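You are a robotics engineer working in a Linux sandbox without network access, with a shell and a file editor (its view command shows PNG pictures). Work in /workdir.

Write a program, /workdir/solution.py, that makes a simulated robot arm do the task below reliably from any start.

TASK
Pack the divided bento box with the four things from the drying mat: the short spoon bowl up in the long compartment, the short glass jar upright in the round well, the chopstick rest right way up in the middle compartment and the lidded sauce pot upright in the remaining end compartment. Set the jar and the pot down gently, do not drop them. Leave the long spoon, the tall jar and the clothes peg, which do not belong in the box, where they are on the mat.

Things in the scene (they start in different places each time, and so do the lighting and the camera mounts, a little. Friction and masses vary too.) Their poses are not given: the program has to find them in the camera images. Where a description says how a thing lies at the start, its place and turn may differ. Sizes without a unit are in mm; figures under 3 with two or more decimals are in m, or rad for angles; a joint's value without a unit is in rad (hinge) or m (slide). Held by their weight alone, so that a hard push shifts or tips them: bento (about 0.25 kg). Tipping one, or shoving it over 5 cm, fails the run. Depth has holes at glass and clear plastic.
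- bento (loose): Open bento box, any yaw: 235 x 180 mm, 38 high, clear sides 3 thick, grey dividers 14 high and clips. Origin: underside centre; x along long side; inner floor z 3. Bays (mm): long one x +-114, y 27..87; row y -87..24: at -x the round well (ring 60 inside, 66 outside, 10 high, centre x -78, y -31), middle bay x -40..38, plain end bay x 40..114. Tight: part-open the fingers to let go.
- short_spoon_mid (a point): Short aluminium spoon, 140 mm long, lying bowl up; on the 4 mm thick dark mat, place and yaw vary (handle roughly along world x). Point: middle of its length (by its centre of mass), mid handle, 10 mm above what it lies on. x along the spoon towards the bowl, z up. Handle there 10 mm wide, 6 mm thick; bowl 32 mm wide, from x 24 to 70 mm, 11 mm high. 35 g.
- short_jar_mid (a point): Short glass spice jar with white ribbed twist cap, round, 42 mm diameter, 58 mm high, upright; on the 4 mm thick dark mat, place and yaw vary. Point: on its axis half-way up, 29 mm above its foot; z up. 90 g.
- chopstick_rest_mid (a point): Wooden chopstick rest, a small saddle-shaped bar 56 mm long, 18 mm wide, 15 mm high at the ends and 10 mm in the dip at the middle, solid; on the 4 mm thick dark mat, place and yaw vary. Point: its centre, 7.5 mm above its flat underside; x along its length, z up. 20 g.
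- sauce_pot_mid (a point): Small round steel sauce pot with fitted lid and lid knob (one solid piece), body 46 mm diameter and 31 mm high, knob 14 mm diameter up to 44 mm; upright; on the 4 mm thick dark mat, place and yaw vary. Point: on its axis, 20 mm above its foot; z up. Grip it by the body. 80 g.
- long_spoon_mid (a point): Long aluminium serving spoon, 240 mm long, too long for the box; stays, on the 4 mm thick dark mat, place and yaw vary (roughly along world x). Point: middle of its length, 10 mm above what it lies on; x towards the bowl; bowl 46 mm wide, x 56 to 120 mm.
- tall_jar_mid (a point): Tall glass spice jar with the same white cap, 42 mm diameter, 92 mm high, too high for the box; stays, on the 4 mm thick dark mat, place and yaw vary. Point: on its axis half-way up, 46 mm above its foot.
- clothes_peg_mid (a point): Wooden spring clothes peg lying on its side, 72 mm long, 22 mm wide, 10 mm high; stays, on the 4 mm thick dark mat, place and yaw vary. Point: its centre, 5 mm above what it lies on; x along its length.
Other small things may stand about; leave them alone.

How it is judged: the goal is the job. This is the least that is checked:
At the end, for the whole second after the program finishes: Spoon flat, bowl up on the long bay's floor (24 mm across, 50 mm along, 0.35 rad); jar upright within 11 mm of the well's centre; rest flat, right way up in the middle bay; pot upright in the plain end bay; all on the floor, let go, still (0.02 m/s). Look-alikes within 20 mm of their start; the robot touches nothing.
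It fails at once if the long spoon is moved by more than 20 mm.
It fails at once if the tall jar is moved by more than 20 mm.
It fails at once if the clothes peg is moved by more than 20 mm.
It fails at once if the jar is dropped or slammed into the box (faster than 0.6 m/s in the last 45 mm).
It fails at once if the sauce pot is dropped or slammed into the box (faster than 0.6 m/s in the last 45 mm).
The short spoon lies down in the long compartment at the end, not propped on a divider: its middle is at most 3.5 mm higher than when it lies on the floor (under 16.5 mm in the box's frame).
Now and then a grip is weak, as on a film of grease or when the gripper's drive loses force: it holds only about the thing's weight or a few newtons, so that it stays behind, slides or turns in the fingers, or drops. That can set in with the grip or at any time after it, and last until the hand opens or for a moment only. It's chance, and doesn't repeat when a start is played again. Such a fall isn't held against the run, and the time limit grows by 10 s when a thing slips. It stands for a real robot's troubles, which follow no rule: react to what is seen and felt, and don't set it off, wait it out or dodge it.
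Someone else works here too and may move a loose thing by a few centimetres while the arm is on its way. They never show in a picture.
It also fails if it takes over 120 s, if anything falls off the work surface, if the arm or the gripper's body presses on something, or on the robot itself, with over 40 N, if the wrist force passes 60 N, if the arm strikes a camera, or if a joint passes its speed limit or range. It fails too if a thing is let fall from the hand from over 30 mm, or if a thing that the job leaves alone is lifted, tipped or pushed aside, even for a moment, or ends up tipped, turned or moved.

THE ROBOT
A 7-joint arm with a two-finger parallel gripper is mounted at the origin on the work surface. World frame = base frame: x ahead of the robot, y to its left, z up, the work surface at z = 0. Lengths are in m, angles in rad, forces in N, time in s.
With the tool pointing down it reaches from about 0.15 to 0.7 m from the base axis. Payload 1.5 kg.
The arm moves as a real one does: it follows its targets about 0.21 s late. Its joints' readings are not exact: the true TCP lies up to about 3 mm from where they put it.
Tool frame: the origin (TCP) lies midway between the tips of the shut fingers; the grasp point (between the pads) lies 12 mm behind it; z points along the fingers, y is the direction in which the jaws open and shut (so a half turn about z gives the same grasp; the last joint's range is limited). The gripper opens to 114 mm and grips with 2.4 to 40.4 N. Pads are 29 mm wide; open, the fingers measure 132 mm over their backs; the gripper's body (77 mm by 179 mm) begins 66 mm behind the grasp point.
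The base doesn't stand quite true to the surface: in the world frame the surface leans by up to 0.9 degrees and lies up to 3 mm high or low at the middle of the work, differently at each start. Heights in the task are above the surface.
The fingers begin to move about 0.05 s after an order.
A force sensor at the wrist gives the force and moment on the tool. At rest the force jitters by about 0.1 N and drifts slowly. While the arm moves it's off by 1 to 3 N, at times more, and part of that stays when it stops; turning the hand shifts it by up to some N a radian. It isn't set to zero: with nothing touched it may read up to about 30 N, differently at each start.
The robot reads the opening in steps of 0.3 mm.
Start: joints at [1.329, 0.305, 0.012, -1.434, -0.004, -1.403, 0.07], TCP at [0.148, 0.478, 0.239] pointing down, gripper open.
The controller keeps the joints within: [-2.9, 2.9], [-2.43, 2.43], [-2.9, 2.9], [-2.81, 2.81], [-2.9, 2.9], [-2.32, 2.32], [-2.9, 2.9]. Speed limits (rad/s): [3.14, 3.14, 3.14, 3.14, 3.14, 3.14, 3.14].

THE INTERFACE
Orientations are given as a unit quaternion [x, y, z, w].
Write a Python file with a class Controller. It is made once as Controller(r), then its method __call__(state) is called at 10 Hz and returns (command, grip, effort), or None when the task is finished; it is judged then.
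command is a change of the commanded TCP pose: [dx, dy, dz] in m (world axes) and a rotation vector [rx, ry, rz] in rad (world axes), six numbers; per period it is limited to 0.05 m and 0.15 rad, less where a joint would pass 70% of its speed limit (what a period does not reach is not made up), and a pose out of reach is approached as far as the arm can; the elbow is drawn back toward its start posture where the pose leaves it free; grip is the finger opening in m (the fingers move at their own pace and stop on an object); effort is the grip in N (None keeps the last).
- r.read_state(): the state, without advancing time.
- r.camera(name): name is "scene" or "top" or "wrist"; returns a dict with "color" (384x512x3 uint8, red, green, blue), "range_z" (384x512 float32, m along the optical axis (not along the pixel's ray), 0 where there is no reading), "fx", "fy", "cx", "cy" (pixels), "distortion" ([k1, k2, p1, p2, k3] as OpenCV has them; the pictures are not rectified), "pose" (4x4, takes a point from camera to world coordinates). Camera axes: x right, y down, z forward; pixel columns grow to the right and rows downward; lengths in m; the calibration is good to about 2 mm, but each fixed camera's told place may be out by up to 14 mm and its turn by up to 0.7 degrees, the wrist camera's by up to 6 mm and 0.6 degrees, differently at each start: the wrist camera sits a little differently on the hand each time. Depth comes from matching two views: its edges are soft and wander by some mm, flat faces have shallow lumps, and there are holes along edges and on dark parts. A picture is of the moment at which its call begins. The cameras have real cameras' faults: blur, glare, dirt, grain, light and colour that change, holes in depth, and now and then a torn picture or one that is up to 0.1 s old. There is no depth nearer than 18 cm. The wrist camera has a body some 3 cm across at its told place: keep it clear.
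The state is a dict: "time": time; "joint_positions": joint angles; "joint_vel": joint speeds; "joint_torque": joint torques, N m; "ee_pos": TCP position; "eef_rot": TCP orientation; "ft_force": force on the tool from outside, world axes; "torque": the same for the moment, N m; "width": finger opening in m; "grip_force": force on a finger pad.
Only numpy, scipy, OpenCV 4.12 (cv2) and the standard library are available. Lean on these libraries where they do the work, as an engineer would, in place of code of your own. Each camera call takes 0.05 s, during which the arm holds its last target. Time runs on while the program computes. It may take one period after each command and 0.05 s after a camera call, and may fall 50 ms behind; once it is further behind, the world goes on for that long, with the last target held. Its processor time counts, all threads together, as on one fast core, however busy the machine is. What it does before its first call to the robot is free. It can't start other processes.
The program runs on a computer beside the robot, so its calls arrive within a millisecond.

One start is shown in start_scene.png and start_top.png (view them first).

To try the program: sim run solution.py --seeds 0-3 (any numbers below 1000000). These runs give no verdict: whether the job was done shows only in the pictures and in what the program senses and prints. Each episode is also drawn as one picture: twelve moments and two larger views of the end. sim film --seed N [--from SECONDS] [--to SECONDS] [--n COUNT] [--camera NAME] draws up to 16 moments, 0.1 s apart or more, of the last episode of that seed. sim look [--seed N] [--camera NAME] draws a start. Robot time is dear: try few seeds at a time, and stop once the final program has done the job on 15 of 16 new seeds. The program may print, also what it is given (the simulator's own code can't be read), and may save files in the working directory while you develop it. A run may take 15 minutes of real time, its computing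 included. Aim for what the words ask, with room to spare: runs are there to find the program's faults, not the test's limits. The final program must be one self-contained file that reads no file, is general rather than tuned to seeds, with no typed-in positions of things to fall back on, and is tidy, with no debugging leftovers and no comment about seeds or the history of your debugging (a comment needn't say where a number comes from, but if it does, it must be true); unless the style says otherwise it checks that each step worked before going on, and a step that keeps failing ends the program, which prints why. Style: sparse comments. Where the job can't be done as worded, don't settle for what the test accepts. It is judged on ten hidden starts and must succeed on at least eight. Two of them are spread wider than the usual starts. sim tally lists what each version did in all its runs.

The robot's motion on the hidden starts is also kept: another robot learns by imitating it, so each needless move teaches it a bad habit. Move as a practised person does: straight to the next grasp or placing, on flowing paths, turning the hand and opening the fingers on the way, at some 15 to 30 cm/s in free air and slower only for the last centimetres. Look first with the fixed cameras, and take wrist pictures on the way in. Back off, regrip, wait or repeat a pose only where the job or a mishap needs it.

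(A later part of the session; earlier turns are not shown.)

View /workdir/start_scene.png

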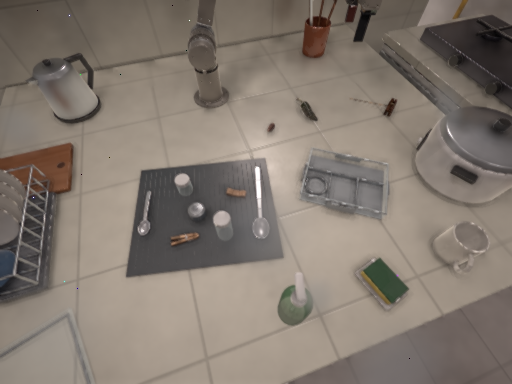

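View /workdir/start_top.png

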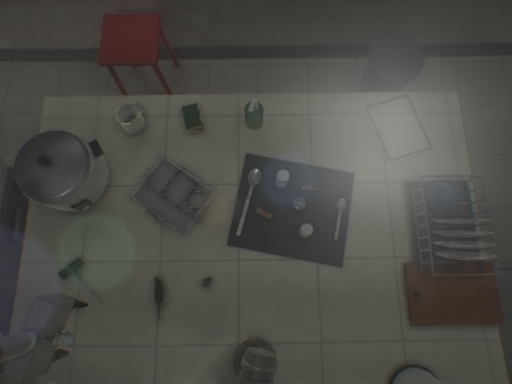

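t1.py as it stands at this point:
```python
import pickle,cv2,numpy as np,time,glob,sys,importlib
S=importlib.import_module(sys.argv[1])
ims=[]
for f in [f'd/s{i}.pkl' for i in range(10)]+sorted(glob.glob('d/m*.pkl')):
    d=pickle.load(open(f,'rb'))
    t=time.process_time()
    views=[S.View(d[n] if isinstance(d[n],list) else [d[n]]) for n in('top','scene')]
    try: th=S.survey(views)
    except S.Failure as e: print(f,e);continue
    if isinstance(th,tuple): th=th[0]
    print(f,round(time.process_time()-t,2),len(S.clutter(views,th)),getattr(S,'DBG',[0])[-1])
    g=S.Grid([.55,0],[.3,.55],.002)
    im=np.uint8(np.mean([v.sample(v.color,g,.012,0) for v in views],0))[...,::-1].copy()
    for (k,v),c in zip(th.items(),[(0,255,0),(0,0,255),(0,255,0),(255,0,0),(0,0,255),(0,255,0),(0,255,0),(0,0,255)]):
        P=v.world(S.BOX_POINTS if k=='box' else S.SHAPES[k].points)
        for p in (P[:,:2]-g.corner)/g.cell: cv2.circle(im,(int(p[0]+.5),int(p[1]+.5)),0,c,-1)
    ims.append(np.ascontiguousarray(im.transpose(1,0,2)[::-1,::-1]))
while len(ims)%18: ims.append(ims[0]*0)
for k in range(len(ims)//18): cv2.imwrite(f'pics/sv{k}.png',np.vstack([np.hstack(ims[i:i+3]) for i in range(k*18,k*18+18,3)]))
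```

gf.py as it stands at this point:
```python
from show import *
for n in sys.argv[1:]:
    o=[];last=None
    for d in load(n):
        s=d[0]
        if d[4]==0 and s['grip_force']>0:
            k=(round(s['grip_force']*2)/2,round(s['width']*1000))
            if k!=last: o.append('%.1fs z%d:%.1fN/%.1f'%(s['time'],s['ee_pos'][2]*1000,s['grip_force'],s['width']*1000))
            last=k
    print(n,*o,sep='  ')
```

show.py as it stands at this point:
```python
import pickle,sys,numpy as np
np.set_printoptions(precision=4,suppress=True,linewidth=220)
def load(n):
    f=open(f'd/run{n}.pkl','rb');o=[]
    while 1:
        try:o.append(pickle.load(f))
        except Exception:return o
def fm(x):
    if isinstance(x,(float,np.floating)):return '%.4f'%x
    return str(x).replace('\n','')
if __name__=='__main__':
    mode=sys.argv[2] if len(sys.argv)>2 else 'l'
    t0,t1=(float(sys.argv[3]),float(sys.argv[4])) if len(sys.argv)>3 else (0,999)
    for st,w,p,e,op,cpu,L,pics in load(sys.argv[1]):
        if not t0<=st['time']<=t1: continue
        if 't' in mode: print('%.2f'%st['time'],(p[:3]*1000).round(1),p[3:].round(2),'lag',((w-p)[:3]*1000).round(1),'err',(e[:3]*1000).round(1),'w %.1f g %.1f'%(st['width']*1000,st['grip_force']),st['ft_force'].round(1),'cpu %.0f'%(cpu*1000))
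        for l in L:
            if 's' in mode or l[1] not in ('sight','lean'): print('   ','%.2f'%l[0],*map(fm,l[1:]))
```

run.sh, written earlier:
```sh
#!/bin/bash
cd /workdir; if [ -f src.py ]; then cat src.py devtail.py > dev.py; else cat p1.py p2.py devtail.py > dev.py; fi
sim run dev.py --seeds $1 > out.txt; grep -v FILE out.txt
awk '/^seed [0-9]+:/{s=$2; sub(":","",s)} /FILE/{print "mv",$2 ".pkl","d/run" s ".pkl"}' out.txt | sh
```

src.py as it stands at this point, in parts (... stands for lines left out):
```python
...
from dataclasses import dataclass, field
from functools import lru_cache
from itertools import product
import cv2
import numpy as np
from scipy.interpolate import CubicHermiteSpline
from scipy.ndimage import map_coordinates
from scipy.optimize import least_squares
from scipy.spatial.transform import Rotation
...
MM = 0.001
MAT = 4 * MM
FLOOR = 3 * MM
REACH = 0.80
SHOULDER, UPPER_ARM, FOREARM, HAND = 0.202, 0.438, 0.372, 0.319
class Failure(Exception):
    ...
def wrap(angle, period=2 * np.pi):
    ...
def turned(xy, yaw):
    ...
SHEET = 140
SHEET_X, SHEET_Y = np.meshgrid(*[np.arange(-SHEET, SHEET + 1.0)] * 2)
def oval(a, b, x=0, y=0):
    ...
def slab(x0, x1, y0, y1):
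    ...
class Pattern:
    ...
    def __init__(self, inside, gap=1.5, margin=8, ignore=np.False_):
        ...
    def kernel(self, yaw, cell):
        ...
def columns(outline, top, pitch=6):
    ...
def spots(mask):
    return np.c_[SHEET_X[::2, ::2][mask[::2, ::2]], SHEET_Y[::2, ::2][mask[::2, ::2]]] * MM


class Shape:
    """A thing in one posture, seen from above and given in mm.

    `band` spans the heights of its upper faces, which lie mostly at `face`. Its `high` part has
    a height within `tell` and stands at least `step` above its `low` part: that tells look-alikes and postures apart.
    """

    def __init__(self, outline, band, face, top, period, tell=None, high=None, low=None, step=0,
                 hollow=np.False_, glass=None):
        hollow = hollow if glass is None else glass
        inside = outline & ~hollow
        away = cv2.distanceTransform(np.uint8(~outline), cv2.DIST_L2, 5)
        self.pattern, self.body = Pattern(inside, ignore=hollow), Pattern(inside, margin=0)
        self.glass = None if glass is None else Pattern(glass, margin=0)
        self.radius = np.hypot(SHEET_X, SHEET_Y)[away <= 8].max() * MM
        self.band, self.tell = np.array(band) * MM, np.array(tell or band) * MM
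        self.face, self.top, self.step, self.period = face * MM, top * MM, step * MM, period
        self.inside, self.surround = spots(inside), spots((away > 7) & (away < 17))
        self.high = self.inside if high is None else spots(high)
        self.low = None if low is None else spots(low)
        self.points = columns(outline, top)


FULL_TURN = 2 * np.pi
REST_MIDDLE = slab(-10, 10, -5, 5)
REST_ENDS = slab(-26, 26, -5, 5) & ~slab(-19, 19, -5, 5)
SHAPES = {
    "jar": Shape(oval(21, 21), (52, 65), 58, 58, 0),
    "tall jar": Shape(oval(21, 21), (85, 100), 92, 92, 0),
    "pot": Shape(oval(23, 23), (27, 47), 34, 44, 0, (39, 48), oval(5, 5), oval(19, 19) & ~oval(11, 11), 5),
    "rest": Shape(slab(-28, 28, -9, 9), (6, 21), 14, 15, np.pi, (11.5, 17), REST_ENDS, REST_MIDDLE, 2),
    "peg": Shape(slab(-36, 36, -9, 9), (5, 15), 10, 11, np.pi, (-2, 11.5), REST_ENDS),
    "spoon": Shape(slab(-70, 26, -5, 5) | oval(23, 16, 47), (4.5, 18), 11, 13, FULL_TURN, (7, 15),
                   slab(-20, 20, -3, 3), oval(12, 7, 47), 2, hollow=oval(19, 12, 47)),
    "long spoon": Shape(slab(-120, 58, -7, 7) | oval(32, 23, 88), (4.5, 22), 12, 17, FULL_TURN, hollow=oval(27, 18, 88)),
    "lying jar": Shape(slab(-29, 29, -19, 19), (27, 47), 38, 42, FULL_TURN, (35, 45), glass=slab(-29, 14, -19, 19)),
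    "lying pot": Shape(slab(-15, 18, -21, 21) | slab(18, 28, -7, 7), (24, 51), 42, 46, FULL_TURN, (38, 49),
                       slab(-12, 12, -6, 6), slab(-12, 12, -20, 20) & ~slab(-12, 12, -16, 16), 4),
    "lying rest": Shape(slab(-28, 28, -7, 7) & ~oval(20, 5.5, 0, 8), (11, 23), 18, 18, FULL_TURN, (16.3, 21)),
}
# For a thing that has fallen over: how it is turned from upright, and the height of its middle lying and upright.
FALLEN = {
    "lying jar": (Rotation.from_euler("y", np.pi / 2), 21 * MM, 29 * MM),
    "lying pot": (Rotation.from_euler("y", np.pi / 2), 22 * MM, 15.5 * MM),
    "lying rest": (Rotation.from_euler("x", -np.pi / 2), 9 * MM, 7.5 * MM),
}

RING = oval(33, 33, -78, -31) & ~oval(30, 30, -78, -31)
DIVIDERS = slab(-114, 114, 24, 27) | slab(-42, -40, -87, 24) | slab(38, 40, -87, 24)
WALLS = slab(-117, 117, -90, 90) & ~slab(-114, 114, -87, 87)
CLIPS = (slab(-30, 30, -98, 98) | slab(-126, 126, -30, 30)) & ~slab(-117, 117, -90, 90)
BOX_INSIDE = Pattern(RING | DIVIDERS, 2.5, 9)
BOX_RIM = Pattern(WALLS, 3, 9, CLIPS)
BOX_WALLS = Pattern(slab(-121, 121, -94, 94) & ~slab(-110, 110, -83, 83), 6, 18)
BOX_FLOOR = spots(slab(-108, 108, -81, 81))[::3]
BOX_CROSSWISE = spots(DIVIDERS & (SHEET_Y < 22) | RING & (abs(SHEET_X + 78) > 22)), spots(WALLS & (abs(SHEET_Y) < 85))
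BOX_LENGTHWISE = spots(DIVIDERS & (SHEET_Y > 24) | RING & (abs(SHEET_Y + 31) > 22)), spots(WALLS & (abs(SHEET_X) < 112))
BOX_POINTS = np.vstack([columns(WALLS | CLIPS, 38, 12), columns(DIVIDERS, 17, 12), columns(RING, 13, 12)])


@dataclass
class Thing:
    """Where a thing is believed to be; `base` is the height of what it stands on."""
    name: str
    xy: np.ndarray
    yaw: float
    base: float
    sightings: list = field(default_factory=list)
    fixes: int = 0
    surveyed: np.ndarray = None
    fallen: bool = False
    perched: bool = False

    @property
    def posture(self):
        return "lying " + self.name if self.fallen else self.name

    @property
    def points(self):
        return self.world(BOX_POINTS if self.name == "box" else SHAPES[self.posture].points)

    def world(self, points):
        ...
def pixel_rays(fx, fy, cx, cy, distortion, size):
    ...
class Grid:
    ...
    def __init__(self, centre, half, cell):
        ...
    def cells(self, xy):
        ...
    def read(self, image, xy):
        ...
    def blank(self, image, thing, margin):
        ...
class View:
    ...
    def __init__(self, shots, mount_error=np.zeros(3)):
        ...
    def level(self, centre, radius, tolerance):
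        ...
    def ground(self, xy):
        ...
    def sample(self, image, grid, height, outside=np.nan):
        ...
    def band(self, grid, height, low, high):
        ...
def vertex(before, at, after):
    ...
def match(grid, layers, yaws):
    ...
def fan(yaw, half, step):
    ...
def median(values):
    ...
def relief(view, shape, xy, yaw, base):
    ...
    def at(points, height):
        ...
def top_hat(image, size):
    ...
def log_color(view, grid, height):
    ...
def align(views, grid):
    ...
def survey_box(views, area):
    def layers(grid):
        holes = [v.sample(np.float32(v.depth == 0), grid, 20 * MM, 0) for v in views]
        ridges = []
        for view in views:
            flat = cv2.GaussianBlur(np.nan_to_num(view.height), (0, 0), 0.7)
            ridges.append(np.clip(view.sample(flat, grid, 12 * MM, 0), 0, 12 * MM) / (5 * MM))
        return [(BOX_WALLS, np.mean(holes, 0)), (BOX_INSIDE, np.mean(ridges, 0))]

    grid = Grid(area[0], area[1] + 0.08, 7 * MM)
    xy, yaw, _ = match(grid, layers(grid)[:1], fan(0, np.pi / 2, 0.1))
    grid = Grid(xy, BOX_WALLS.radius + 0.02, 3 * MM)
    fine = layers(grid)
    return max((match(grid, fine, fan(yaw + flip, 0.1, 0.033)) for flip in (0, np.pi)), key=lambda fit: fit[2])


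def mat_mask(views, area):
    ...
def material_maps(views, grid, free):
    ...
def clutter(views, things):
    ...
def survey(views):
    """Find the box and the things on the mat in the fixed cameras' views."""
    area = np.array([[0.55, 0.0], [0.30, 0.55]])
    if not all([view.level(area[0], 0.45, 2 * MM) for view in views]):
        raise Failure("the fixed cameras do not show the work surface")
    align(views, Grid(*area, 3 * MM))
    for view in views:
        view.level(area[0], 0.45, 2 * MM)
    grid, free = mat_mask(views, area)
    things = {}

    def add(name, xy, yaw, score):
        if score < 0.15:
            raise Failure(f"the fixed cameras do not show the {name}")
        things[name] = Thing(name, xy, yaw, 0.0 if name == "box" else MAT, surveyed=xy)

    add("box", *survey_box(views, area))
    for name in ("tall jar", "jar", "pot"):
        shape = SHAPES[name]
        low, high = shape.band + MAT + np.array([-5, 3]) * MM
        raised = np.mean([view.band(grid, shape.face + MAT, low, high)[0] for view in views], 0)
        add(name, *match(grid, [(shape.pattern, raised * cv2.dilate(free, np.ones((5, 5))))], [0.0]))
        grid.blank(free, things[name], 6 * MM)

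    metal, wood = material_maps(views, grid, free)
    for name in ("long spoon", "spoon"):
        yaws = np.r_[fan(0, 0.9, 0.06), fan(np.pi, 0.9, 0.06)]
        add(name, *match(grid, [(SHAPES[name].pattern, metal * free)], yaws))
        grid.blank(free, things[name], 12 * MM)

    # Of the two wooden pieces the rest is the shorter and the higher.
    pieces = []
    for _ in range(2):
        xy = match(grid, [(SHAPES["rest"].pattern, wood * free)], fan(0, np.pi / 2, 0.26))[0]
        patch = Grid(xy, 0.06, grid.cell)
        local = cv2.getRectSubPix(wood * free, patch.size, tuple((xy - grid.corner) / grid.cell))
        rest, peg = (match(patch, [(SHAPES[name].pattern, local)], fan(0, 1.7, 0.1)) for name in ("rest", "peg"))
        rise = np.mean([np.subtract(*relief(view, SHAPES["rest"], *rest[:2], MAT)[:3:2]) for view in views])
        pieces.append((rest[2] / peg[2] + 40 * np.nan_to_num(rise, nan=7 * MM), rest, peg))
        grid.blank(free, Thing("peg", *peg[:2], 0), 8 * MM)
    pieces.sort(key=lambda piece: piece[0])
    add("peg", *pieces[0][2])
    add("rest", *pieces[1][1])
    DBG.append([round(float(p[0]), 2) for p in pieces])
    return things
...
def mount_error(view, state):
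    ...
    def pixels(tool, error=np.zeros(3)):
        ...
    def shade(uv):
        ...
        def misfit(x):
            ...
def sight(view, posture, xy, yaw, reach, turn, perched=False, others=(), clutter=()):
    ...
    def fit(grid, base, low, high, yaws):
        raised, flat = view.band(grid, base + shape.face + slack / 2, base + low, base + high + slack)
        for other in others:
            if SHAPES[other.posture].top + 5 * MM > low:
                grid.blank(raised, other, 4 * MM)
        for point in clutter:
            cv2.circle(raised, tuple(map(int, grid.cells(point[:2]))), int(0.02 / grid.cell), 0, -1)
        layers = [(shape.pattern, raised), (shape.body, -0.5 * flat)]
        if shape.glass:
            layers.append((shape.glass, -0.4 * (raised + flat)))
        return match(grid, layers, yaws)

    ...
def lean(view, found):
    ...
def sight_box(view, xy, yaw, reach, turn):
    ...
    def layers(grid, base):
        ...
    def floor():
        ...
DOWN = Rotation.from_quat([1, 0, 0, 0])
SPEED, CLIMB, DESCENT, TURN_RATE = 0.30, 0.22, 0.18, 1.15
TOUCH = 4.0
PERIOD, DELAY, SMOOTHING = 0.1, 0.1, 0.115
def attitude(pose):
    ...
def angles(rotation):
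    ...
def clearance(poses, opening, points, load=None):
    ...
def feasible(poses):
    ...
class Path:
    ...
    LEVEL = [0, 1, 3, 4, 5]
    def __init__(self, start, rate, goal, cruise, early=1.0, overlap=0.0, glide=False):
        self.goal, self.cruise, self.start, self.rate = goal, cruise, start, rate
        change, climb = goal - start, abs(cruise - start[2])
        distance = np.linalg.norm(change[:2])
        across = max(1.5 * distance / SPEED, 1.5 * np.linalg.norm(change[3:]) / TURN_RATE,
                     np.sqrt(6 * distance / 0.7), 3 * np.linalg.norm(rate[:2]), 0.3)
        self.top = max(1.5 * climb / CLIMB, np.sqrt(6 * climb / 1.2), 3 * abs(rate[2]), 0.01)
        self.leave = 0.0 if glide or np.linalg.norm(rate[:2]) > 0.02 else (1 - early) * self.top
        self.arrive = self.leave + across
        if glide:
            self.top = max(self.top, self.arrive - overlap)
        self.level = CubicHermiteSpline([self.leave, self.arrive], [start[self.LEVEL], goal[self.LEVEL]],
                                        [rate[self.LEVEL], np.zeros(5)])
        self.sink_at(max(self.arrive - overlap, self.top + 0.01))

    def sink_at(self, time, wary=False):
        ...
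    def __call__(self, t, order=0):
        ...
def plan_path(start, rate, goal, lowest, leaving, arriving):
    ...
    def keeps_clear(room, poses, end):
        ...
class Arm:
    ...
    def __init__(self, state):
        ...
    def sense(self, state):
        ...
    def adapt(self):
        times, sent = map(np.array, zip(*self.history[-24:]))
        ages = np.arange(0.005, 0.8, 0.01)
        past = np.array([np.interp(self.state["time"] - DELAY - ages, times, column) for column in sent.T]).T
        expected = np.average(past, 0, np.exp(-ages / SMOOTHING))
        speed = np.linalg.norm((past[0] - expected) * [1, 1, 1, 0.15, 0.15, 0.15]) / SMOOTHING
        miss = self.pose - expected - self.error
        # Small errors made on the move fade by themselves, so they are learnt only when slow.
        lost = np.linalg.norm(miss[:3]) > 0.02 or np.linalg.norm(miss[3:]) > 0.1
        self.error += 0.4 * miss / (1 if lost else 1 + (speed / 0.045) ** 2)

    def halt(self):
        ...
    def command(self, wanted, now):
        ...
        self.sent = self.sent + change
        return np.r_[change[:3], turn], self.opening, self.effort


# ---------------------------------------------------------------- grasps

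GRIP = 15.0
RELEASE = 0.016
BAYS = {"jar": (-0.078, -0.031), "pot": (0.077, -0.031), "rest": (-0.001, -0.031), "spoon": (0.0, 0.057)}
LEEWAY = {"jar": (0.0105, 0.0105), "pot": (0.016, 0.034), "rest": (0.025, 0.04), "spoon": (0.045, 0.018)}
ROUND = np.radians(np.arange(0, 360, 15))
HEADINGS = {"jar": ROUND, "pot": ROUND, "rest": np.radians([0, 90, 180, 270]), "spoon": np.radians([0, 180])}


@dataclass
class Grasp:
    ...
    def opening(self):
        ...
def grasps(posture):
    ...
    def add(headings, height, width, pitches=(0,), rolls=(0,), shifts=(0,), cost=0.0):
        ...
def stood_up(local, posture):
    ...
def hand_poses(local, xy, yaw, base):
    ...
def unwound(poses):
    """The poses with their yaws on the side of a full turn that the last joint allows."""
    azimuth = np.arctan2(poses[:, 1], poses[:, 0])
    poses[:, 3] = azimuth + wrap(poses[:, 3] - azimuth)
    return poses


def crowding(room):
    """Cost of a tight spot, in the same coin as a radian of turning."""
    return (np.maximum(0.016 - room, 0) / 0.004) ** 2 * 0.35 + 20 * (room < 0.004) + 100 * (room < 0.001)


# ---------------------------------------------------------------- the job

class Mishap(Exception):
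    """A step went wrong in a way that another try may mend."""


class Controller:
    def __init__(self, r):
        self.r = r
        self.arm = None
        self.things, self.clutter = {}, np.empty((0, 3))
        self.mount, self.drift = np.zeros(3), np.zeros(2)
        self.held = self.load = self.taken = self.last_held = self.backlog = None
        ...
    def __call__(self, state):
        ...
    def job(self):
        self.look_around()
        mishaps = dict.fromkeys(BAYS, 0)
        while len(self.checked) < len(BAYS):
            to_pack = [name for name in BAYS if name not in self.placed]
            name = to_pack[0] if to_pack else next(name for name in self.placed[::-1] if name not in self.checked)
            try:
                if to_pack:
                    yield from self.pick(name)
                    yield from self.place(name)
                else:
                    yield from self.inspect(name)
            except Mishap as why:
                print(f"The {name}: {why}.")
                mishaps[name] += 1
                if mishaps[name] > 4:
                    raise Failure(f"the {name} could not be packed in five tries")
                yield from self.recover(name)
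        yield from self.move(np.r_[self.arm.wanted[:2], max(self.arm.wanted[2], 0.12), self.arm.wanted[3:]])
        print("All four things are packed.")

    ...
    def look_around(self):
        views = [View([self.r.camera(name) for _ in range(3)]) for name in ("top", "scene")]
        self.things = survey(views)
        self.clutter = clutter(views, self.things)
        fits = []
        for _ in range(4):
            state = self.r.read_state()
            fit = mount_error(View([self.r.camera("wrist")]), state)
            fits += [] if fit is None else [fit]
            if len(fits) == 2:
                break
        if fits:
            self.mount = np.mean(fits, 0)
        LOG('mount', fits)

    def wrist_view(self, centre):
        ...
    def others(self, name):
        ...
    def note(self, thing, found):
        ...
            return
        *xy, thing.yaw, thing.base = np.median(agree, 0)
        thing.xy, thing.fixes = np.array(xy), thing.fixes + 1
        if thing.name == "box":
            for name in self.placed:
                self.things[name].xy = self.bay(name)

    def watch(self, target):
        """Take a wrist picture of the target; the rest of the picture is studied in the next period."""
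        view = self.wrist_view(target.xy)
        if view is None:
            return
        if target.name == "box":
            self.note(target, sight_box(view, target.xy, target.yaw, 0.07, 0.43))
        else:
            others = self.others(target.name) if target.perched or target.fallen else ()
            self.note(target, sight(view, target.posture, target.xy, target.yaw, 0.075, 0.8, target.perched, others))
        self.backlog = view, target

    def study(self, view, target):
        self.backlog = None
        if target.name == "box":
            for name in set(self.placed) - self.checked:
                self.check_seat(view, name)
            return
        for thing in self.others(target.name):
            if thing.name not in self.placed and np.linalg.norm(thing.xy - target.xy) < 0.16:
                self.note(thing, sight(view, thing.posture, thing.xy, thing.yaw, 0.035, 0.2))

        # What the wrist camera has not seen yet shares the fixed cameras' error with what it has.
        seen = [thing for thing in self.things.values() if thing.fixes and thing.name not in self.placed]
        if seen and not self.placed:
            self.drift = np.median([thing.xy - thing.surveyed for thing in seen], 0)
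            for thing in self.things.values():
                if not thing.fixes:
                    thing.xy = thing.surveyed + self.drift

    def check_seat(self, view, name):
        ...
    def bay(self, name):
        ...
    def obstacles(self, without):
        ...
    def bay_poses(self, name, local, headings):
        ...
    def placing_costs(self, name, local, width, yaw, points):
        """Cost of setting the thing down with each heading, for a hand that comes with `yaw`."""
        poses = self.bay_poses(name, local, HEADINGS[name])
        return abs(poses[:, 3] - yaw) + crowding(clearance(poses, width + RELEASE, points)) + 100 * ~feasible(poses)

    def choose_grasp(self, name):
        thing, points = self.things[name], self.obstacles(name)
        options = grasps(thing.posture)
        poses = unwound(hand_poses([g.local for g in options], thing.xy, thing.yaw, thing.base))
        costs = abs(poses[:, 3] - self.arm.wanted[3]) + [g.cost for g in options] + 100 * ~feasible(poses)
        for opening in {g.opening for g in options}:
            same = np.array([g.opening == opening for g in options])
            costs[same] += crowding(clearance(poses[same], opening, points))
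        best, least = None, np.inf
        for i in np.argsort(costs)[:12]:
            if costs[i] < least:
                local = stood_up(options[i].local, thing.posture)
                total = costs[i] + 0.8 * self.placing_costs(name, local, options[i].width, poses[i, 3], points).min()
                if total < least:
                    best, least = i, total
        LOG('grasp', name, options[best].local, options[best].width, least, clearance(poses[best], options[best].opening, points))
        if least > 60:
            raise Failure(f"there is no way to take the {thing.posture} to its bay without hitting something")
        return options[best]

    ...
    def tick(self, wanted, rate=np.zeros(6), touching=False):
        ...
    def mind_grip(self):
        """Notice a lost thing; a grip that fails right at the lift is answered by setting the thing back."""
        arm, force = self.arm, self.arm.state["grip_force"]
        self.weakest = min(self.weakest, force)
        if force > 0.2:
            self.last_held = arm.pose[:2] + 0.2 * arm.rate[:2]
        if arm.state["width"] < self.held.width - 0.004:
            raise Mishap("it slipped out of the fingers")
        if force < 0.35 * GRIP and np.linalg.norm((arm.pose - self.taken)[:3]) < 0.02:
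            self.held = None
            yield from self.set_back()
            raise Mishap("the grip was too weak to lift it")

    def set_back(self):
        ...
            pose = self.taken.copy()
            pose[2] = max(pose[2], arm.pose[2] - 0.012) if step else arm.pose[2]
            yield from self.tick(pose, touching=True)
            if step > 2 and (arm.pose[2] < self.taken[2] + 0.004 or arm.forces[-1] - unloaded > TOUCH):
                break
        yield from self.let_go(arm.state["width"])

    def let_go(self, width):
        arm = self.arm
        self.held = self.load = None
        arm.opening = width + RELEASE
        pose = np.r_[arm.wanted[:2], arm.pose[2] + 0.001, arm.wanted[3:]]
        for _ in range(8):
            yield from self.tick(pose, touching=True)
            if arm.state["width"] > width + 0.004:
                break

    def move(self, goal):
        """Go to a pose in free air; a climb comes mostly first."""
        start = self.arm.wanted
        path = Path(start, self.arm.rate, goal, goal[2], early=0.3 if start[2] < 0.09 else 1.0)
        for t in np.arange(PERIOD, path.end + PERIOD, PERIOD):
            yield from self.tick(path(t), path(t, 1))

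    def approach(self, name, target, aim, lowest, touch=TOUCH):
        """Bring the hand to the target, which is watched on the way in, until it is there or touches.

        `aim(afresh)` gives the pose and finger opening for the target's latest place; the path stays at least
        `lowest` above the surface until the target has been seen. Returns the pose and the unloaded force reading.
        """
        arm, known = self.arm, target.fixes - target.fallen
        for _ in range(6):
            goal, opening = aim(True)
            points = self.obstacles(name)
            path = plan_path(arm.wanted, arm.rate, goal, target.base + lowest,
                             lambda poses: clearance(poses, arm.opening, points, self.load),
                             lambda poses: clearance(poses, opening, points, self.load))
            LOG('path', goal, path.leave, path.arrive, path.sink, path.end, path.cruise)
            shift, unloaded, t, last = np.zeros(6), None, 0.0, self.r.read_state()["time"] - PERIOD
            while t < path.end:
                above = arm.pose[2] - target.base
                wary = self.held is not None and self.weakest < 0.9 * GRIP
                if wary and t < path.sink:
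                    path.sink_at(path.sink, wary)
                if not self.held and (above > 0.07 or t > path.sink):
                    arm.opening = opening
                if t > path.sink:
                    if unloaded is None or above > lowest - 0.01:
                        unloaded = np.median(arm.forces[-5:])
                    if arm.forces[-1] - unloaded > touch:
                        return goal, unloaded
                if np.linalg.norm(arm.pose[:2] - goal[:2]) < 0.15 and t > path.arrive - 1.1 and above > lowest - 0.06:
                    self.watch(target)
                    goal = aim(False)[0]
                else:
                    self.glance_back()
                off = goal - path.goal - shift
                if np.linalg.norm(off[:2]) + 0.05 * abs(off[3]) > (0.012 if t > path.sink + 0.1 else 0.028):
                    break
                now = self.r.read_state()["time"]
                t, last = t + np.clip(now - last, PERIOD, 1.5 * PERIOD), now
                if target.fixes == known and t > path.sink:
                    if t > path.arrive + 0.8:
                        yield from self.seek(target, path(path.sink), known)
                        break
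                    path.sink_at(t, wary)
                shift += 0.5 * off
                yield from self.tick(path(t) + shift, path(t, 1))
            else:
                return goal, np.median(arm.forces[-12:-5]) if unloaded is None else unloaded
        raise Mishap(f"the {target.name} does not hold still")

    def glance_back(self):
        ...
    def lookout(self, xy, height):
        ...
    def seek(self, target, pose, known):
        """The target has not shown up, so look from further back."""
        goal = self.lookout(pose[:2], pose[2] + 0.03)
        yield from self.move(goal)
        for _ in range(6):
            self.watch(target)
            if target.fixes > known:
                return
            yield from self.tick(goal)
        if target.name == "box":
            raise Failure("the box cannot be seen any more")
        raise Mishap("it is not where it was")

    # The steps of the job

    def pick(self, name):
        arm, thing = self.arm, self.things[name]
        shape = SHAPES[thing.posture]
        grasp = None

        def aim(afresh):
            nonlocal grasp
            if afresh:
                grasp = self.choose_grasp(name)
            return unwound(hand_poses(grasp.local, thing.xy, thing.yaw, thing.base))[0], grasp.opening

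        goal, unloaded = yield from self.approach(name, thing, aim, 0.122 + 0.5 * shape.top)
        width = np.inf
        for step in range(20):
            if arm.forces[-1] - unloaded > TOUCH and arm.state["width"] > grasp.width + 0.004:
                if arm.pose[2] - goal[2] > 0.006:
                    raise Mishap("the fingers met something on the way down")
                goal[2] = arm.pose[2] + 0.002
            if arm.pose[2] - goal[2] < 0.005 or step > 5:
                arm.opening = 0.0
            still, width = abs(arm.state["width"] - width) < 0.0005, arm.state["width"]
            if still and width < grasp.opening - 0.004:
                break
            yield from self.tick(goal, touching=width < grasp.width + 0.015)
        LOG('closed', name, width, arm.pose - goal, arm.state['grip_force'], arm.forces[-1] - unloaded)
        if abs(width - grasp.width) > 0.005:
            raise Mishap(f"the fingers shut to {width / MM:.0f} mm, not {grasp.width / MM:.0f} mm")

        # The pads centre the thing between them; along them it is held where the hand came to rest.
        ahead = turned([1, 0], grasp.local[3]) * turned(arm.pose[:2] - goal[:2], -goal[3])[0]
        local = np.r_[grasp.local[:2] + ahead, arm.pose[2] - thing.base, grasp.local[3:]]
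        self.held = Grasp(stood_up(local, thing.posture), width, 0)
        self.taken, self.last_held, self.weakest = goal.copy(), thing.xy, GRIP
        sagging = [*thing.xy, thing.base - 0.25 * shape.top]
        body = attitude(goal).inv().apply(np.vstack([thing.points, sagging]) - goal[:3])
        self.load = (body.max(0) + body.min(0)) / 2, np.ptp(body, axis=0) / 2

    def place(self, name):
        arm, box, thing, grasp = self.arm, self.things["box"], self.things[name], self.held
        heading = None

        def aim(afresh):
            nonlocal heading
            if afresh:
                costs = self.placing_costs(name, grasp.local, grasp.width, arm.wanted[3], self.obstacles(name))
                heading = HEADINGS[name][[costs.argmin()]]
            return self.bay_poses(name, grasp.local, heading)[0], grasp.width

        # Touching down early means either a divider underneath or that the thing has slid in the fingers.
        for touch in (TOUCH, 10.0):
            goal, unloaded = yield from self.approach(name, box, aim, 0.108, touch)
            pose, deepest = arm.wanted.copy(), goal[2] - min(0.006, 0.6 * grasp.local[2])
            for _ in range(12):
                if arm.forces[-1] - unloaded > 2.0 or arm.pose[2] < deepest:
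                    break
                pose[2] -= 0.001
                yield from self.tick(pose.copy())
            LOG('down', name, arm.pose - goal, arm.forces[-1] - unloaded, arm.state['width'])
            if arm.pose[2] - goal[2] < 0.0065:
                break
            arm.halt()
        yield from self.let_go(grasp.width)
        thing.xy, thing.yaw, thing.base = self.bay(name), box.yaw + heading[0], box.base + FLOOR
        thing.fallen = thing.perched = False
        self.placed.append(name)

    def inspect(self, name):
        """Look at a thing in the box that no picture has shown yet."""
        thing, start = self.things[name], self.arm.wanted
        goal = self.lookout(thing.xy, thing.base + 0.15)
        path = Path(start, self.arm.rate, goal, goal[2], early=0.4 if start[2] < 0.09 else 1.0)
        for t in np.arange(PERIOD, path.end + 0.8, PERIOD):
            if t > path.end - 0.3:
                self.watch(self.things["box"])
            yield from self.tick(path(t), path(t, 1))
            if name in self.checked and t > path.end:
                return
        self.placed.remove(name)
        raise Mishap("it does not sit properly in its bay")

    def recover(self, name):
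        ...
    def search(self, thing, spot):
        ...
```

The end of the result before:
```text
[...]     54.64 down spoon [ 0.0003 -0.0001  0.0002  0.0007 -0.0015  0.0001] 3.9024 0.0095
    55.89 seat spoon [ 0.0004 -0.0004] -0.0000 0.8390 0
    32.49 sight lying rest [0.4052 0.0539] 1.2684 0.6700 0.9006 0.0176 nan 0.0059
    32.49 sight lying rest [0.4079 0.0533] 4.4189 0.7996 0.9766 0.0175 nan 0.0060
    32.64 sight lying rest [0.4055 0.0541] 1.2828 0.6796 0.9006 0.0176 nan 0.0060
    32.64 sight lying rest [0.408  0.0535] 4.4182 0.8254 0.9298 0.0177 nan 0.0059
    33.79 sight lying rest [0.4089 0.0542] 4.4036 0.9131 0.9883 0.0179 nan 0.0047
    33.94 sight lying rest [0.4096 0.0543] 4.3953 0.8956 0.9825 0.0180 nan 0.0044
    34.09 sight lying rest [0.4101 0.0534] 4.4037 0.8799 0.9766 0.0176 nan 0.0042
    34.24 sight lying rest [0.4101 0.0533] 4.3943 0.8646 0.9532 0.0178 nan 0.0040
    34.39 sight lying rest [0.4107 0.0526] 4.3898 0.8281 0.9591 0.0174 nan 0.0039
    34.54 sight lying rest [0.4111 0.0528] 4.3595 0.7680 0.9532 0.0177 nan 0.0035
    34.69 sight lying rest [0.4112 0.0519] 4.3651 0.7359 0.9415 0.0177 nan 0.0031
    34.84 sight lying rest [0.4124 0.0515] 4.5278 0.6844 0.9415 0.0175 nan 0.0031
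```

```bash
cd /workdir; python3 - <<'E'
s=open('src.py').read()
def rep(a,b):
    global s
    assert s.count(a)>=1,a
    s=s.replace(a,b)
def between(a,b,new):
    global s
    i=s.index(a);j=s.index(b,i);s=s[:i]+new+s[j:]
rep("    DBG.append([round(float(p[0]), 2) for p in pieces])\n","");rep("DBG=[]\n","")
rep("area = np.array([[0.55, 0.0], [0.30, 0.55]])","area = np.array([[0.53, 0.0], [0.33, 0.55]])")
rep("holes = [v.sample(np.float32(v.depth == 0), grid, 20 * MM, 0) for v in views]\n","""holes = [v.sample(np.float32(v.depth == 0), grid, 20 * MM, 0) for v in views]
        in_reach = cv2.circle(np.zeros_like(holes[0]), grid.cells(np.zeros(2)).tolist(), int(0.9 / grid.cell), 1, -1)
""")
rep("(BOX_WALLS, np.mean(holes, 0))","(BOX_WALLS, np.mean(holes, 0) * in_reach)")
rep("area[1] + 0.08, 7 * MM","area[1] + 0.11, 7 * MM")
rep("tuple(map(int, grid.cells(point[:2])))","grid.cells(point).tolist()")
rep("1.5 * np.linalg.norm(change[3:]) / TURN_RATE","1.5 * np.linalg.norm(change[3:] * [1, 1.5, 1.5]) / TURN_RATE")
rep("np.linalg.norm(miss[3:]) > 0.1","np.linalg.norm(miss[3:]) > 0.06")
rep('''def crowding(room):
    """Cost of a tight spot, in the same coin as a radian of turning."""
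    return (np.maximum(0.016 - room, 0) / 0.004) ** 2 * 0.35 + 20 * (room < 0.004) + 100 * (room < 0.001)
''','''def awkwardness(poses, opening, points):
    """Cost of tight or far-flung poses, in the same coin as a radian of turning."""
    room = clearance(poses, opening, points)
    tight = 0.35 * (np.maximum(0.016 - room, 0) / 0.004) ** 2 + 20 * (room < 0.004)
    stretched = ~feasible(poses + [0, 0, 0.1, 0, 0, 0])
    return tight + 1.5 * stretched + IMPOSSIBLE * ((room < 0.001) | ~feasible(poses))
''')
rep("RELEASE = 0.016","RELEASE = 0.016\nIMPOSSIBLE = 1000")
rep("crowding(clearance(poses, width + RELEASE, points)) + 100 * ~feasible(poses)","awkwardness(poses, width + RELEASE, points)")
rep(" + [g.cost for g in options] + 100 * ~feasible(poses)"," + [g.cost for g in options]")
rep("crowding(clearance(poses[same], opening, points))","awkwardness(poses[same], opening, points)")
rep("for i in np.argsort(costs)[:12]:\n            if costs[i] < least:","for rank, i in enumerate(np.argsort(costs)):\n            if costs[i] < least and (rank < 12 or least > 15):")
rep("if least > 60:","if least > IMPOSSIBLE / 2:")
rep('''class Controller:''','''class WeakGrip(Exception):
    """The grip gave way as the thing was about to be lifted."""


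class Controller:''')
rep('''                    yield from self.pick(name)
                    yield from self.place(name)
''','''                    yield from self.pack(name)
''')
rep("        yield from self.move(np.r_[self.arm.wanted[:2], max(self.arm.wanted[2], 0.12), self.arm.wanted[3:]])\n",
"        if self.arm.wanted[2] < 0.1:\n            yield from self.move(np.r_[self.arm.wanted[:2], 0.13, self.arm.wanted[3:]])\n")
rep('''        views = [View([self.r.camera(name) for _ in range(3)]) for name in ("top", "scene")]
        self.things = survey(views)
''','''        for tries_left in (2, 1, 0):
            views = [View([self.r.camera(name) for _ in range(3)]) for name in ("top", "scene")]
            try:
                self.things = survey(views)
                break
            except Failure:
                if not tries_left:
                    raise
''')
rep("def watch(self, target):","def watch(self, target, reach=0.07):")
rep("target.yaw, 0.07, 0.43)","target.yaw, reach, 0.43)");rep("target.yaw, 0.075, 0.8","target.yaw, reach, 0.8")
rep('''            self.watch(target)
            if target.fixes > known:''','''            self.watch(target, 0.11)
            if target.fixes > known:''')
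rep("thing.yaw, 0.035, 0.2)","thing.yaw, 0.045, 0.25)")
between("        if force < 0.35 * GRIP","    def let_go",'''        if force < 0.35 * GRIP and np.linalg.norm((arm.pose - self.taken)[:3]) < 0.02:
            raise WeakGrip

''')
rep("start[2] < 0.09","start[2] < 0.11")
between("            shift, unloaded, t, last = np.zeros(6)","                now = self.r.read_state()[\"time\"]\n                t, last",'''            least_room = min(0.007, clearance(goal, opening, points)[0] - 0.003)
            shift, unloaded, t, last = np.zeros(6), None, 0.0, self.r.read_state()["time"] - PERIOD
            while t < path.end:
                above = arm.pose[2] - target.base
                wary = self.held is not None and self.weakest < 0.9 * GRIP
                if wary and t < path.sink:
                    path.sink_at(path.sink, wary)
                if not self.held and (above > 0.07 or t > path.sink):
                    arm.opening = opening
                if t > path.sink:
                    if unloaded is None or above > lowest - 0.01:
                        unloaded = np.median(arm.forces[-5:])
                    if arm.forces[-1] - unloaded > (touch if above < 0.075 else touch + 3):
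                        return goal, unloaded
                near = np.linalg.norm(arm.pose[:2] - goal[:2]) < 0.15 and t > path.arrive - 1.1
                if near and above > lowest - (0.085 if target.in_doubt else 0.06):
                    self.watch(target)
                    goal = aim(False)[0]
                    if clearance(goal, opening, self.obstacles(name))[0] < least_room:
                        break
                else:
                    self.glance_back()
                off = goal - path.goal - shift
                if np.linalg.norm(off[:2]) + 0.05 * abs(off[3]) > (0.012 if t > path.sink + 0.1 else 0.028):
                    break
''')
rep('''    @property
    def points(self):''','''    @property
    def in_doubt(self):
        return bool(self.sightings) and np.linalg.norm(self.sightings[-1][:2] - self.xy) > 8 * MM

    @property
    def points(self):''')
between("    def pick(self, name):","        width = np.inf",'''    def pack(self, name):
        thing, grasp = self.things[name], None

        def aim(afresh):
            nonlocal grasp
            if afresh:
                grasp = self.choose_grasp(name)
            return unwound(hand_poses(grasp.local, thing.xy, thing.yaw, thing.base))[0], grasp.opening

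        goal, unloaded = yield from self.approach(name, thing, aim, 0.122 + 0.5 * SHAPES[thing.posture].top)
        for _ in range(3):
            yield from self.grip(thing, grasp, goal, unloaded)
            try:
                return (yield from self.place(name))
            except WeakGrip:
                print(f"The {name}: the grip gave way, taking hold again.")
                unloaded = yield from self.set_back(grasp, goal)
        raise Mishap("the grip keeps giving way")

    def set_back(self, grasp, goal):
        """Break off the lift and open the fingers around the thing; gives the unloaded force reading."""
        arm = self.arm
        self.held = self.load = None
        unloaded = np.median(arm.forces[-12:])
        for step in range(20):
            left = arm.pose[2] - goal[2]
            touching = step > 1 and arm.forces[-1] - unloaded > TOUCH
            if left < 0.006 or touching or arm.state["width"] < grasp.width - 0.004:
                arm.opening = grasp.opening
            if step > 2 and (left < 0.005 or touching) and arm.state["width"] > grasp.width + 0.006:
                break
            yield from self.tick(np.r_[goal[:2], max(goal[2], arm.pose[2] - 0.015), goal[3:]], touching=True)
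        return unloaded

    def grip(self, thing, grasp, goal, unloaded):
        arm, shape, name = self.arm, SHAPES[thing.posture], thing.name
''')
rep("        width = np.inf\n        for step in range(20):","        width, wide = np.inf, arm.state[\"width\"]\n        for step in range(20):")
rep("if still and width < grasp.opening - 0.004:","if still and arm.opening == 0 and (width < wide - 0.002 or arm.state[\"grip_force\"] > 0.5 * GRIP):")
rep("for touch in (TOUCH, 10.0):","for touch in (TOUCH, 10.0, 10.0):")
rep('''            if arm.pose[2] - goal[2] < 0.0065:
                break
            arm.halt()
''','''            if arm.pose[2] - goal[2] < (0.0065 if touch == TOUCH else 0.022):
                break
            arm.halt()
        else:
            raise Failure(f"something is in the way of the {name} in its bay")
''')
open('src.py','w').write(s)
E
OMP_NUM_THREADS=1 python3 t1.py src | cut -c1-40 | paste - - - -; ./run.sh 20-27 | grep -v drawn; python3 gf.py 2{0..7}
```

```text
d/s0.pkl 0.46 1586 0	d/s1.pkl 0.38 1500 0	d/s2.pkl 0.39 1606 0	d/s3.pkl 0.23 1574 0
d/s4.pkl 0.21 1550 0	d/s5.pkl 0.22 1617 0	d/s6.pkl 0.24 1625 0	d/s7.pkl 0.22 1539 0
d/s8.pkl 0.28 1589 0	d/s9.pkl 0.21 1505 0	d/m10.pkl 0.43 1442 0	d/m11.pkl 0.34 1585 0
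d/m12.pkl 0.37 1655 0	d/m13.pkl 0.43 1683 0	d/m14.pkl 0.33 1640 0	d/m15.pkl 0.3 1586 0
d/m16.pkl 0.21 1629 0	d/m17.pkl 0.22 1644 0	d/m18.pkl 0.26 1548 0	d/m19.pkl 0.21 1697 0
d/m20.pkl 0.34 1561 0	d/m21.pkl 0.33 1544 0	d/m22.pkl 0.34 1592 0	d/m23.pkl 0.31 1633 0
d/m24.pkl 0.32 1504 0	d/m25.pkl 0.34 1617 0	d/m26.pkl 0.32 1540 0	d/m27.pkl 0.46 1666 0
d/m28.pkl 0.35 1593 0	d/m29.pkl 0.26 1697 0	d/m30.pkl 0.25 1597 0	d/m31.pkl 0.24 1569 0
d/m32.pkl 0.36 1577 0	d/m33.pkl 0.36 1569 0		
seed 20: ran (7.19 s, 0.19 s of it while the program computed)
  peaks (forces smoothed over 0.04 s; joint_speed as a share of its limit): {'wrist_N': 3.31, 'joint_speed': 0.26}
  printed:
    Traceback (most recent call last):
      File "/workdir/dev.py", line 1295, in __call__
        try: o=super().__call__(st)
               ~~~~~~~~~~~~~~~~^^^^
      File "/workdir/dev.py", line 854, in __call__
        return next(self.steps, None)
      File "/workdir/dev.py", line 867, in job
        yield from self.pack(name)
      File "/workdir/dev.py", line 1144, in pack
        return (yield from self.place(name))
                ^^^^^^^^^^^^^^^^^^^^^^^^^^^
      File "/workdir/dev.py", line 1205, in place
        goal, unloaded = yield from self.approach(name, box, aim, 0.108, touch)
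                         ^^^^^^^^^^^^^^^^^^^^^^^^^^^^^^^^^^^^^^^^^^^^^^^^^^^^^^
      File "/workdir/dev.py", line 1093, in approach
        yield from self.tick(path(t) + shift, path(t, 1))
      File "/workdir/dev.py", line 1012, in tick
        yield from self.mind_grip()
    TypeError: 'NoneType' object is not iterable
seed 21: ran (6.17 s, 0.22 s of it while the program computed)
  peaks (forces smoothed over 0.04 s; joint_speed as a share of its limit): {'wrist_N': 3.94, 'joint_speed': 0.2}
  printed:
    Traceback (most recent call last):
      File "/workdir/dev.py", line 1295, in __call__
        try: o=super().__call__(st)
               ~~~~~~~~~~~~~~~~^^^^
      File "/workdir/dev.py", line 854, in __call__
        return next(self.steps, None)
      File "/workdir/dev.py", line 867, in job
        yield from self.pack(name)
      File "/workdir/dev.py", line 1144, in pack
        return (yield from self.place(name))
                ^^^^^^^^^^^^^^^^^^^^^^^^^^^
      File "/workdir/dev.py", line 1205, in place
        goal, unloaded = yield from self.approach(name, box, aim, 0.108, touch)
                         ^^^^^^^^^^^^^^^^^^^^^^^^^^^^^^^^^^^^^^^^^^^^^^^^^^^^^^
      File "/workdir/dev.py", line 1093, in approach
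        yield from self.tick(path(t) + shift, path(t, 1))
      File "/workdir/dev.py", line 1012, in tick
        yield from self.mind_grip()
    TypeError: 'NoneType' object is not iterable
seed 22: ran (7.52 s, 0.33 s of it while the program computed)
  peaks (forces smoothed over 0.04 s; joint_speed as a share of its limit): {'wrist_N': 3.34, 'joint_speed': 0.23}
  printed:
    Traceback (most recent call last):
      File "/workdir/dev.py", line 1295, in __call__
        try: o=super().__call__(st)
               ~~~~~~~~~~~~~~~~^^^^
      File "/workdir/dev.py", line 854, in __call__
        return next(self.steps, None)
      File "/workdir/dev.py", line 867, in job
        yield from self.pack(name)
      File "/workdir/dev.py", line 1144, in pack
        return (yield from self.place(name))
                ^^^^^^^^^^^^^^^^^^^^^^^^^^^
      File "/workdir/dev.py", line 1205, in place
        goal, unloaded = yield from self.approach(name, box, aim, 0.108, touch)
                         ^^^^^^^^^^^^^^^^^^^^^^^^^^^^^^^^^^^^^^^^^^^^^^^^^^^^^^
      File "/workdir/dev.py", line 1093, in approach
        yield from self.tick(path(t) + shift, path(t, 1))
      File "/workdir/dev.py", line 1012, in tick
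        yield from self.mind_grip()
    TypeError: 'NoneType' object is not iterable
seed 23: ran (5.92 s, 0.23 s of it while the program computed)
  peaks (forces smoothed over 0.04 s; joint_speed as a share of its limit): {'wrist_N': 5.72, 'joint_speed': 0.19}
  printed:
    Traceback (most recent call last):
      File "/workdir/dev.py", line 1295, in __call__
        try: o=super().__call__(st)
               ~~~~~~~~~~~~~~~~^^^^
      File "/workdir/dev.py", line 854, in __call__
        return next(self.steps, None)
      File "/workdir/dev.py", line 867, in job
        yield from self.pack(name)
      File "/workdir/dev.py", line 1144, in pack
        return (yield from self.place(name))
                ^^^^^^^^^^^^^^^^^^^^^^^^^^^
      File "/workdir/dev.py", line 1205, in place
        goal, unloaded = yield from self.approach(name, box, aim, 0.108, touch)
                         ^^^^^^^^^^^^^^^^^^^^^^^^^^^^^^^^^^^^^^^^^^^^^^^^^^^^^^
      File "/workdir/dev.py", line 1093, in approach
        yield from self.tick(path(t) + shift, path(t, 1))
      File "/workdir/dev.py", line 1012, in tick
        yield from self.mind_grip()
    TypeError: 'NoneType' object is not iterable
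seed 24: ran (7.17 s, 0.17 s of it while the program computed)
  peaks (forces smoothed over 0.04 s; joint_speed as a share of its limit): {'wrist_N': 2.8, 'joint_speed': 0.25}; upsets: ['bento was moved 35 mm at 2.3 s']
  printed:
    Traceback (most recent call last):
      File "/workdir/dev.py", line 1295, in __call__
        try: o=super().__call__(st)
               ~~~~~~~~~~~~~~~~^^^^
      File "/workdir/dev.py", line 854, in __call__
        return next(self.steps, None)
      File "/workdir/dev.py", line 867, in job
        yield from self.pack(name)
      File "/workdir/dev.py", line 1144, in pack
        return (yield from self.place(name))
                ^^^^^^^^^^^^^^^^^^^^^^^^^^^
      File "/workdir/dev.py", line 1205, in place
        goal, unloaded = yield from self.approach(name, box, aim, 0.108, touch)
                         ^^^^^^^^^^^^^^^^^^^^^^^^^^^^^^^^^^^^^^^^^^^^^^^^^^^^^^
      File "/workdir/dev.py", line 1093, in approach
        yield from self.tick(path(t) + shift, path(t, 1))
      File "/workdir/dev.py", line 1012, in tick
        yield from self.mind_grip()
    TypeError: 'NoneType' object is not iterable
seed 25: ran (6.23 s, 0.18 s of it while the program computed)
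  peaks (forces smoothed over 0.04 s; joint_speed as a share of its limit): {'wrist_N': 8.06, 'joint_speed': 0.18}
  printed:
    Traceback (most recent call last):
      File "/workdir/dev.py", line 1295, in __call__
        try: o=super().__call__(st)
               ~~~~~~~~~~~~~~~~^^^^
      File "/workdir/dev.py", line 854, in __call__
        return next(self.steps, None)
      File "/workdir/dev.py", line 867, in job
        yield from self.pack(name)
      File "/workdir/dev.py", line 1144, in pack
        return (yield from self.place(name))
                ^^^^^^^^^^^^^^^^^^^^^^^^^^^
      File "/workdir/dev.py", line 1205, in place
        goal, unloaded = yield from self.approach(name, box, aim, 0.108, touch)
                         ^^^^^^^^^^^^^^^^^^^^^^^^^^^^^^^^^^^^^^^^^^^^^^^^^^^^^^
      File "/workdir/dev.py", line 1093, in approach
        yield from self.tick(path(t) + shift, path(t, 1))
      File "/workdir/dev.py", line 1012, in tick
        yield from self.mind_grip()
    TypeError: 'NoneType' object is not iterable
seed 26: ran (5.74 s, 0.19 s of it while the program computed)
  peaks (forces smoothed over 0.04 s; joint_speed as a share of its limit): {'wrist_N': 2.29, 'joint_speed': 0.18}
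  printed:
    Traceback (most recent call last):
      File "/workdir/dev.py", line 1295, in __call__
        try: o=super().__call__(st)
               ~~~~~~~~~~~~~~~~^^^^
      File "/workdir/dev.py", line 854, in __call__
        return next(self.steps, None)
      File "/workdir/dev.py", line 867, in job
        yield from self.pack(name)
      File "/workdir/dev.py", line 1144, in pack
        return (yield from self.place(name))
                ^^^^^^^^^^^^^^^^^^^^^^^^^^^
      File "/workdir/dev.py", line 1205, in place
        goal, unloaded = yield from self.approach(name, box, aim, 0.108, touch)
                         ^^^^^^^^^^^^^^^^^^^^^^^^^^^^^^^^^^^^^^^^^^^^^^^^^^^^^^
      File "/workdir/dev.py", line 1093, in approach
        yield from self.tick(path(t) + shift, path(t, 1))
      File "/workdir/dev.py", line 1012, in tick
        yield from self.mind_grip()
    TypeError: 'NoneType' object is not iterable
seed 27: ran (7.54 s, 0.44 s of it while the program computed)
  peaks (forces smoothed over 0.04 s; joint_speed as a share of its limit): {'wrist_N': 3.74, 'joint_speed': 0.24}; upsets: ['bento was moved 32 mm at 2.4 s']
  printed:
    Traceback (most recent call last):
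      File "/workdir/dev.py", line 1295, in __call__
        try: o=super().__call__(st)
               ~~~~~~~~~~~~~~~~^^^^
      File "/workdir/dev.py", line 854, in __call__
        return next(self.steps, None)
      File "/workdir/dev.py", line 867, in job
        yield from self.pack(name)
      File "/workdir/dev.py", line 1144, in pack
        return (yield from self.place(name))
                ^^^^^^^^^^^^^^^^^^^^^^^^^^^
      File "/workdir/dev.py", line 1205, in place
        goal, unloaded = yield from self.approach(name, box, aim, 0.108, touch)
                         ^^^^^^^^^^^^^^^^^^^^^^^^^^^^^^^^^^^^^^^^^^^^^^^^^^^^^^
      File "/workdir/dev.py", line 1093, in approach
        yield from self.tick(path(t) + shift, path(t, 1))
      File "/workdir/dev.py", line 1012, in tick
        yield from self.mind_grip()
    TypeError: 'NoneType' object is not iterable
8 run
20  5.8s z35:15.0N/41.8
21  4.8s z34:15.0N/41.8
22  6.1s z30:15.0N/41.8
23  4.5s z36:15.0N/41.8
24  5.8s z30:15.0N/41.8
25  4.8s z33:15.0N/41.8
26  4.3s z29:15.0N/41.8
27  6.1s z35:15.0N/41.8
```

```bash
cd /workdir; sed -i 's/yield from self.mind_grip()/self.mind_grip()/' src.py; ./run.sh 20 | grep -v drawn | tee o1; grep -q Traceback o1 || { ./run.sh 21-27 | grep -v drawn; python3 gf.py 2{0..7}; }
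cat > st.py <<'E'
from show import *
for n in sys.argv[1:]:
    D=load(n);L=[l for d in D for l in d[6]]
    t=np.array([d[0]['time'] for d in D]);p=np.array([d[2][:3] for d in D]);v=np.linalg.norm(np.diff(p,axis=0),axis=1)/np.diff(t)
    print(n,'paths',sum(l[1]=='path' for l in L),'vmax %.2f'%v.max(),'slow %.1fs'%np.diff(t)[v<.02].sum(),'len %.2f'%np.linalg.norm(np.diff(p,axis=0),axis=1).sum(),
      'room',[round(l[-1][0]*1e3) for l in L if l[1]=='grasp'],'tilt',[tuple(np.degrees(l[3][4:]).round().tolist()) for l in L if l[1]=='grasp' and l[3][4:].any()],
      'down',[round(l[3][2]*1e3,1).item() for l in L if l[1]=='down'],'seat',[round(abs(l[3]).max()*1e3,1).item() for l in L if l[1]=='seat'],'mount',len([l for l in L if l[1]=='mount'][0][2]))
E
python3 st.py 2{0..7}
```

```text
seed 20: ran (34.51 s, 0.21 s of it while the program computed)
  peaks (forces smoothed over 0.04 s; joint_speed as a share of its limit): {'wrist_N': 6.81, 'joint_speed': 0.4}; upsets: ['bento was moved 26 mm at 7.1 s']
  printed:
    All four things are packed.
1 run
seed 21: ran (35.27 s, 0.42 s of it while the program computed)
  peaks (forces smoothed over 0.04 s; joint_speed as a share of its limit): {'wrist_N': 8.88, 'joint_speed': 0.31}
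  printed:
    All four things are packed.
seed 22: ran (36.13 s, 0.48 s of it while the program computed)
  peaks (forces smoothed over 0.04 s; joint_speed as a share of its limit): {'wrist_N': 7.47, 'joint_speed': 0.23}
  printed:
    All four things are packed.
seed 23: ran (34.1 s, 0.2 s of it while the program computed)
  peaks (forces smoothed over 0.04 s; joint_speed as a share of its limit): {'wrist_N': 6.04, 'joint_speed': 0.45}; upsets: ['bento was moved 27 mm at 5.7 s']
  printed:
    All four things are packed.
seed 24: ran (38.65 s, 0.2 s of it while the program computed)
  peaks (forces smoothed over 0.04 s; joint_speed as a share of its limit): {'wrist_N': 5.86, 'joint_speed': 0.51}; upsets: ['bento was moved 35 mm at 2.3 s']
  printed:
    All four things are packed.
seed 25: ran (35.57 s, 0.27 s of it while the program computed)
  peaks (forces smoothed over 0.04 s; joint_speed as a share of its limit): {'wrist_N': 7.32, 'joint_speed': 0.41}
  printed:
    All four things are packed.
seed 26: ran (38.12 s, 0.47 s of it while the program computed)
  peaks (forces smoothed over 0.04 s; joint_speed as a share of its limit): {'wrist_N': 5.35, 'joint_speed': 0.38}
  printed:
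    All four things are packed.
seed 27: ran (39.17 s, 0.27 s of it while the program computed)
  peaks (forces smoothed over 0.04 s; joint_speed as a share of its limit): {'wrist_N': 5.87, 'joint_speed': 0.43}; upsets: ['bento was moved 32 mm at 2.2 s']
  printed:
    The jar: the grip gave way, taking hold again.
    All four things are packed.
7 run
20  5.8s z35:15.0N/41.8  13.0s z18:15.0N/45.7  21.0s z10:15.0N/17.8  28.4s z9:15.0N/9.9
21  4.9s z34:15.0N/41.8  12.2s z20:15.0N/45.7  20.7s z10:15.0N/17.8  27.9s z11:15.0N/9.9
22  6.1s z30:15.0N/41.8  14.1s z17:15.0N/45.7  23.4s z10:15.0N/55.9  30.0s z9:15.0N/9.9
23  4.5s z36:15.0N/41.8  12.2s z19:15.0N/45.7  20.7s z10:15.0N/17.8  28.1s z13:15.0N/9.9
24  5.2s z29:0.7N/46.7  5.3s z29:15.0N/41.8  13.2s z13:15.0N/45.7  23.2s z7:15.0N/55.9  31.1s z4:15.0N/9.9
25  4.9s z33:15.0N/41.8  12.5s z19:15.0N/45.7  20.8s z10:15.0N/17.8  29.1s z10:15.0N/9.9  30.2s z110:4.8N/9.9  30.3s z114:15.0N/9.5
26  4.6s z30:15.0N/41.8  13.1s z14:15.0N/45.7  21.6s z6:15.0N/55.9  30.6s z6:15.0N/9.9
27  6.0s z35:15.0N/41.8  16.3s z19:15.0N/45.7  25.6s z10:15.0N/17.8  33.0s z13:15.0N/9.5
20 paths 9 vmax 0.31 slow 6.0s len 4.77 room [20, 12, 50, 50] tilt [(-15.0, 0.0)] down [0.1, 0.7, 0.7, -0.1] seat [1.0, 1.5, 3.5, 0.5] mount 2
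21 paths 8 vmax 0.33 slow 6.3s len 4.98 room [24, 26, 47, 37] tilt [] down [-3.3, 0.8, -0.0, 0.0] seat [1.0, 2.1, 1.1, 1.9] mount 2
22 paths 8 vmax 0.30 slow 6.4s len 5.23 room [15, 15, 44, 35] tilt [] down [-0.2, -0.1, 0.1, 0.1] seat [1.5, 1.0, 0.2, 0.5] mount 2
23 paths 9 vmax 0.31 slow 6.5s len 4.85 room [35, 43, 35, 50] tilt [] down [-2.5, 0.4, 0.1, 1.1] seat [0.3, 1.5, 0.2, 0.8] mount 2
24 paths 10 vmax 0.31 slow 6.8s len 5.63 room [19, 13, 25, 44] tilt [] down [-1.9, 0.4, -0.7, 0.6] seat [2.4, 0.7, 0.7, 1.2] mount 2
25 paths 8 vmax 0.30 slow 6.1s len 4.75 room [34, 13, 34, 50] tilt [] down [0.3, 0.5, -0.1, 1.3] seat [1.8, 1.0, 1.3, 1.2] mount 2
26 paths 8 vmax 0.30 slow 6.2s len 5.81 room [17, 18, 50, 50] tilt [] down [0.6, -0.8, -0.0, 0.1] seat [2.1, 1.3, 1.8, 0.7] mount 2
27 paths 10 vmax 0.31 slow 7.5s len 4.98 room [15, 24, 25, 43] tilt [] down [-1.2, -1.4, -2.6, 1.4] seat [0.2, 0.6, 1.4, 1.3] mount 2
```

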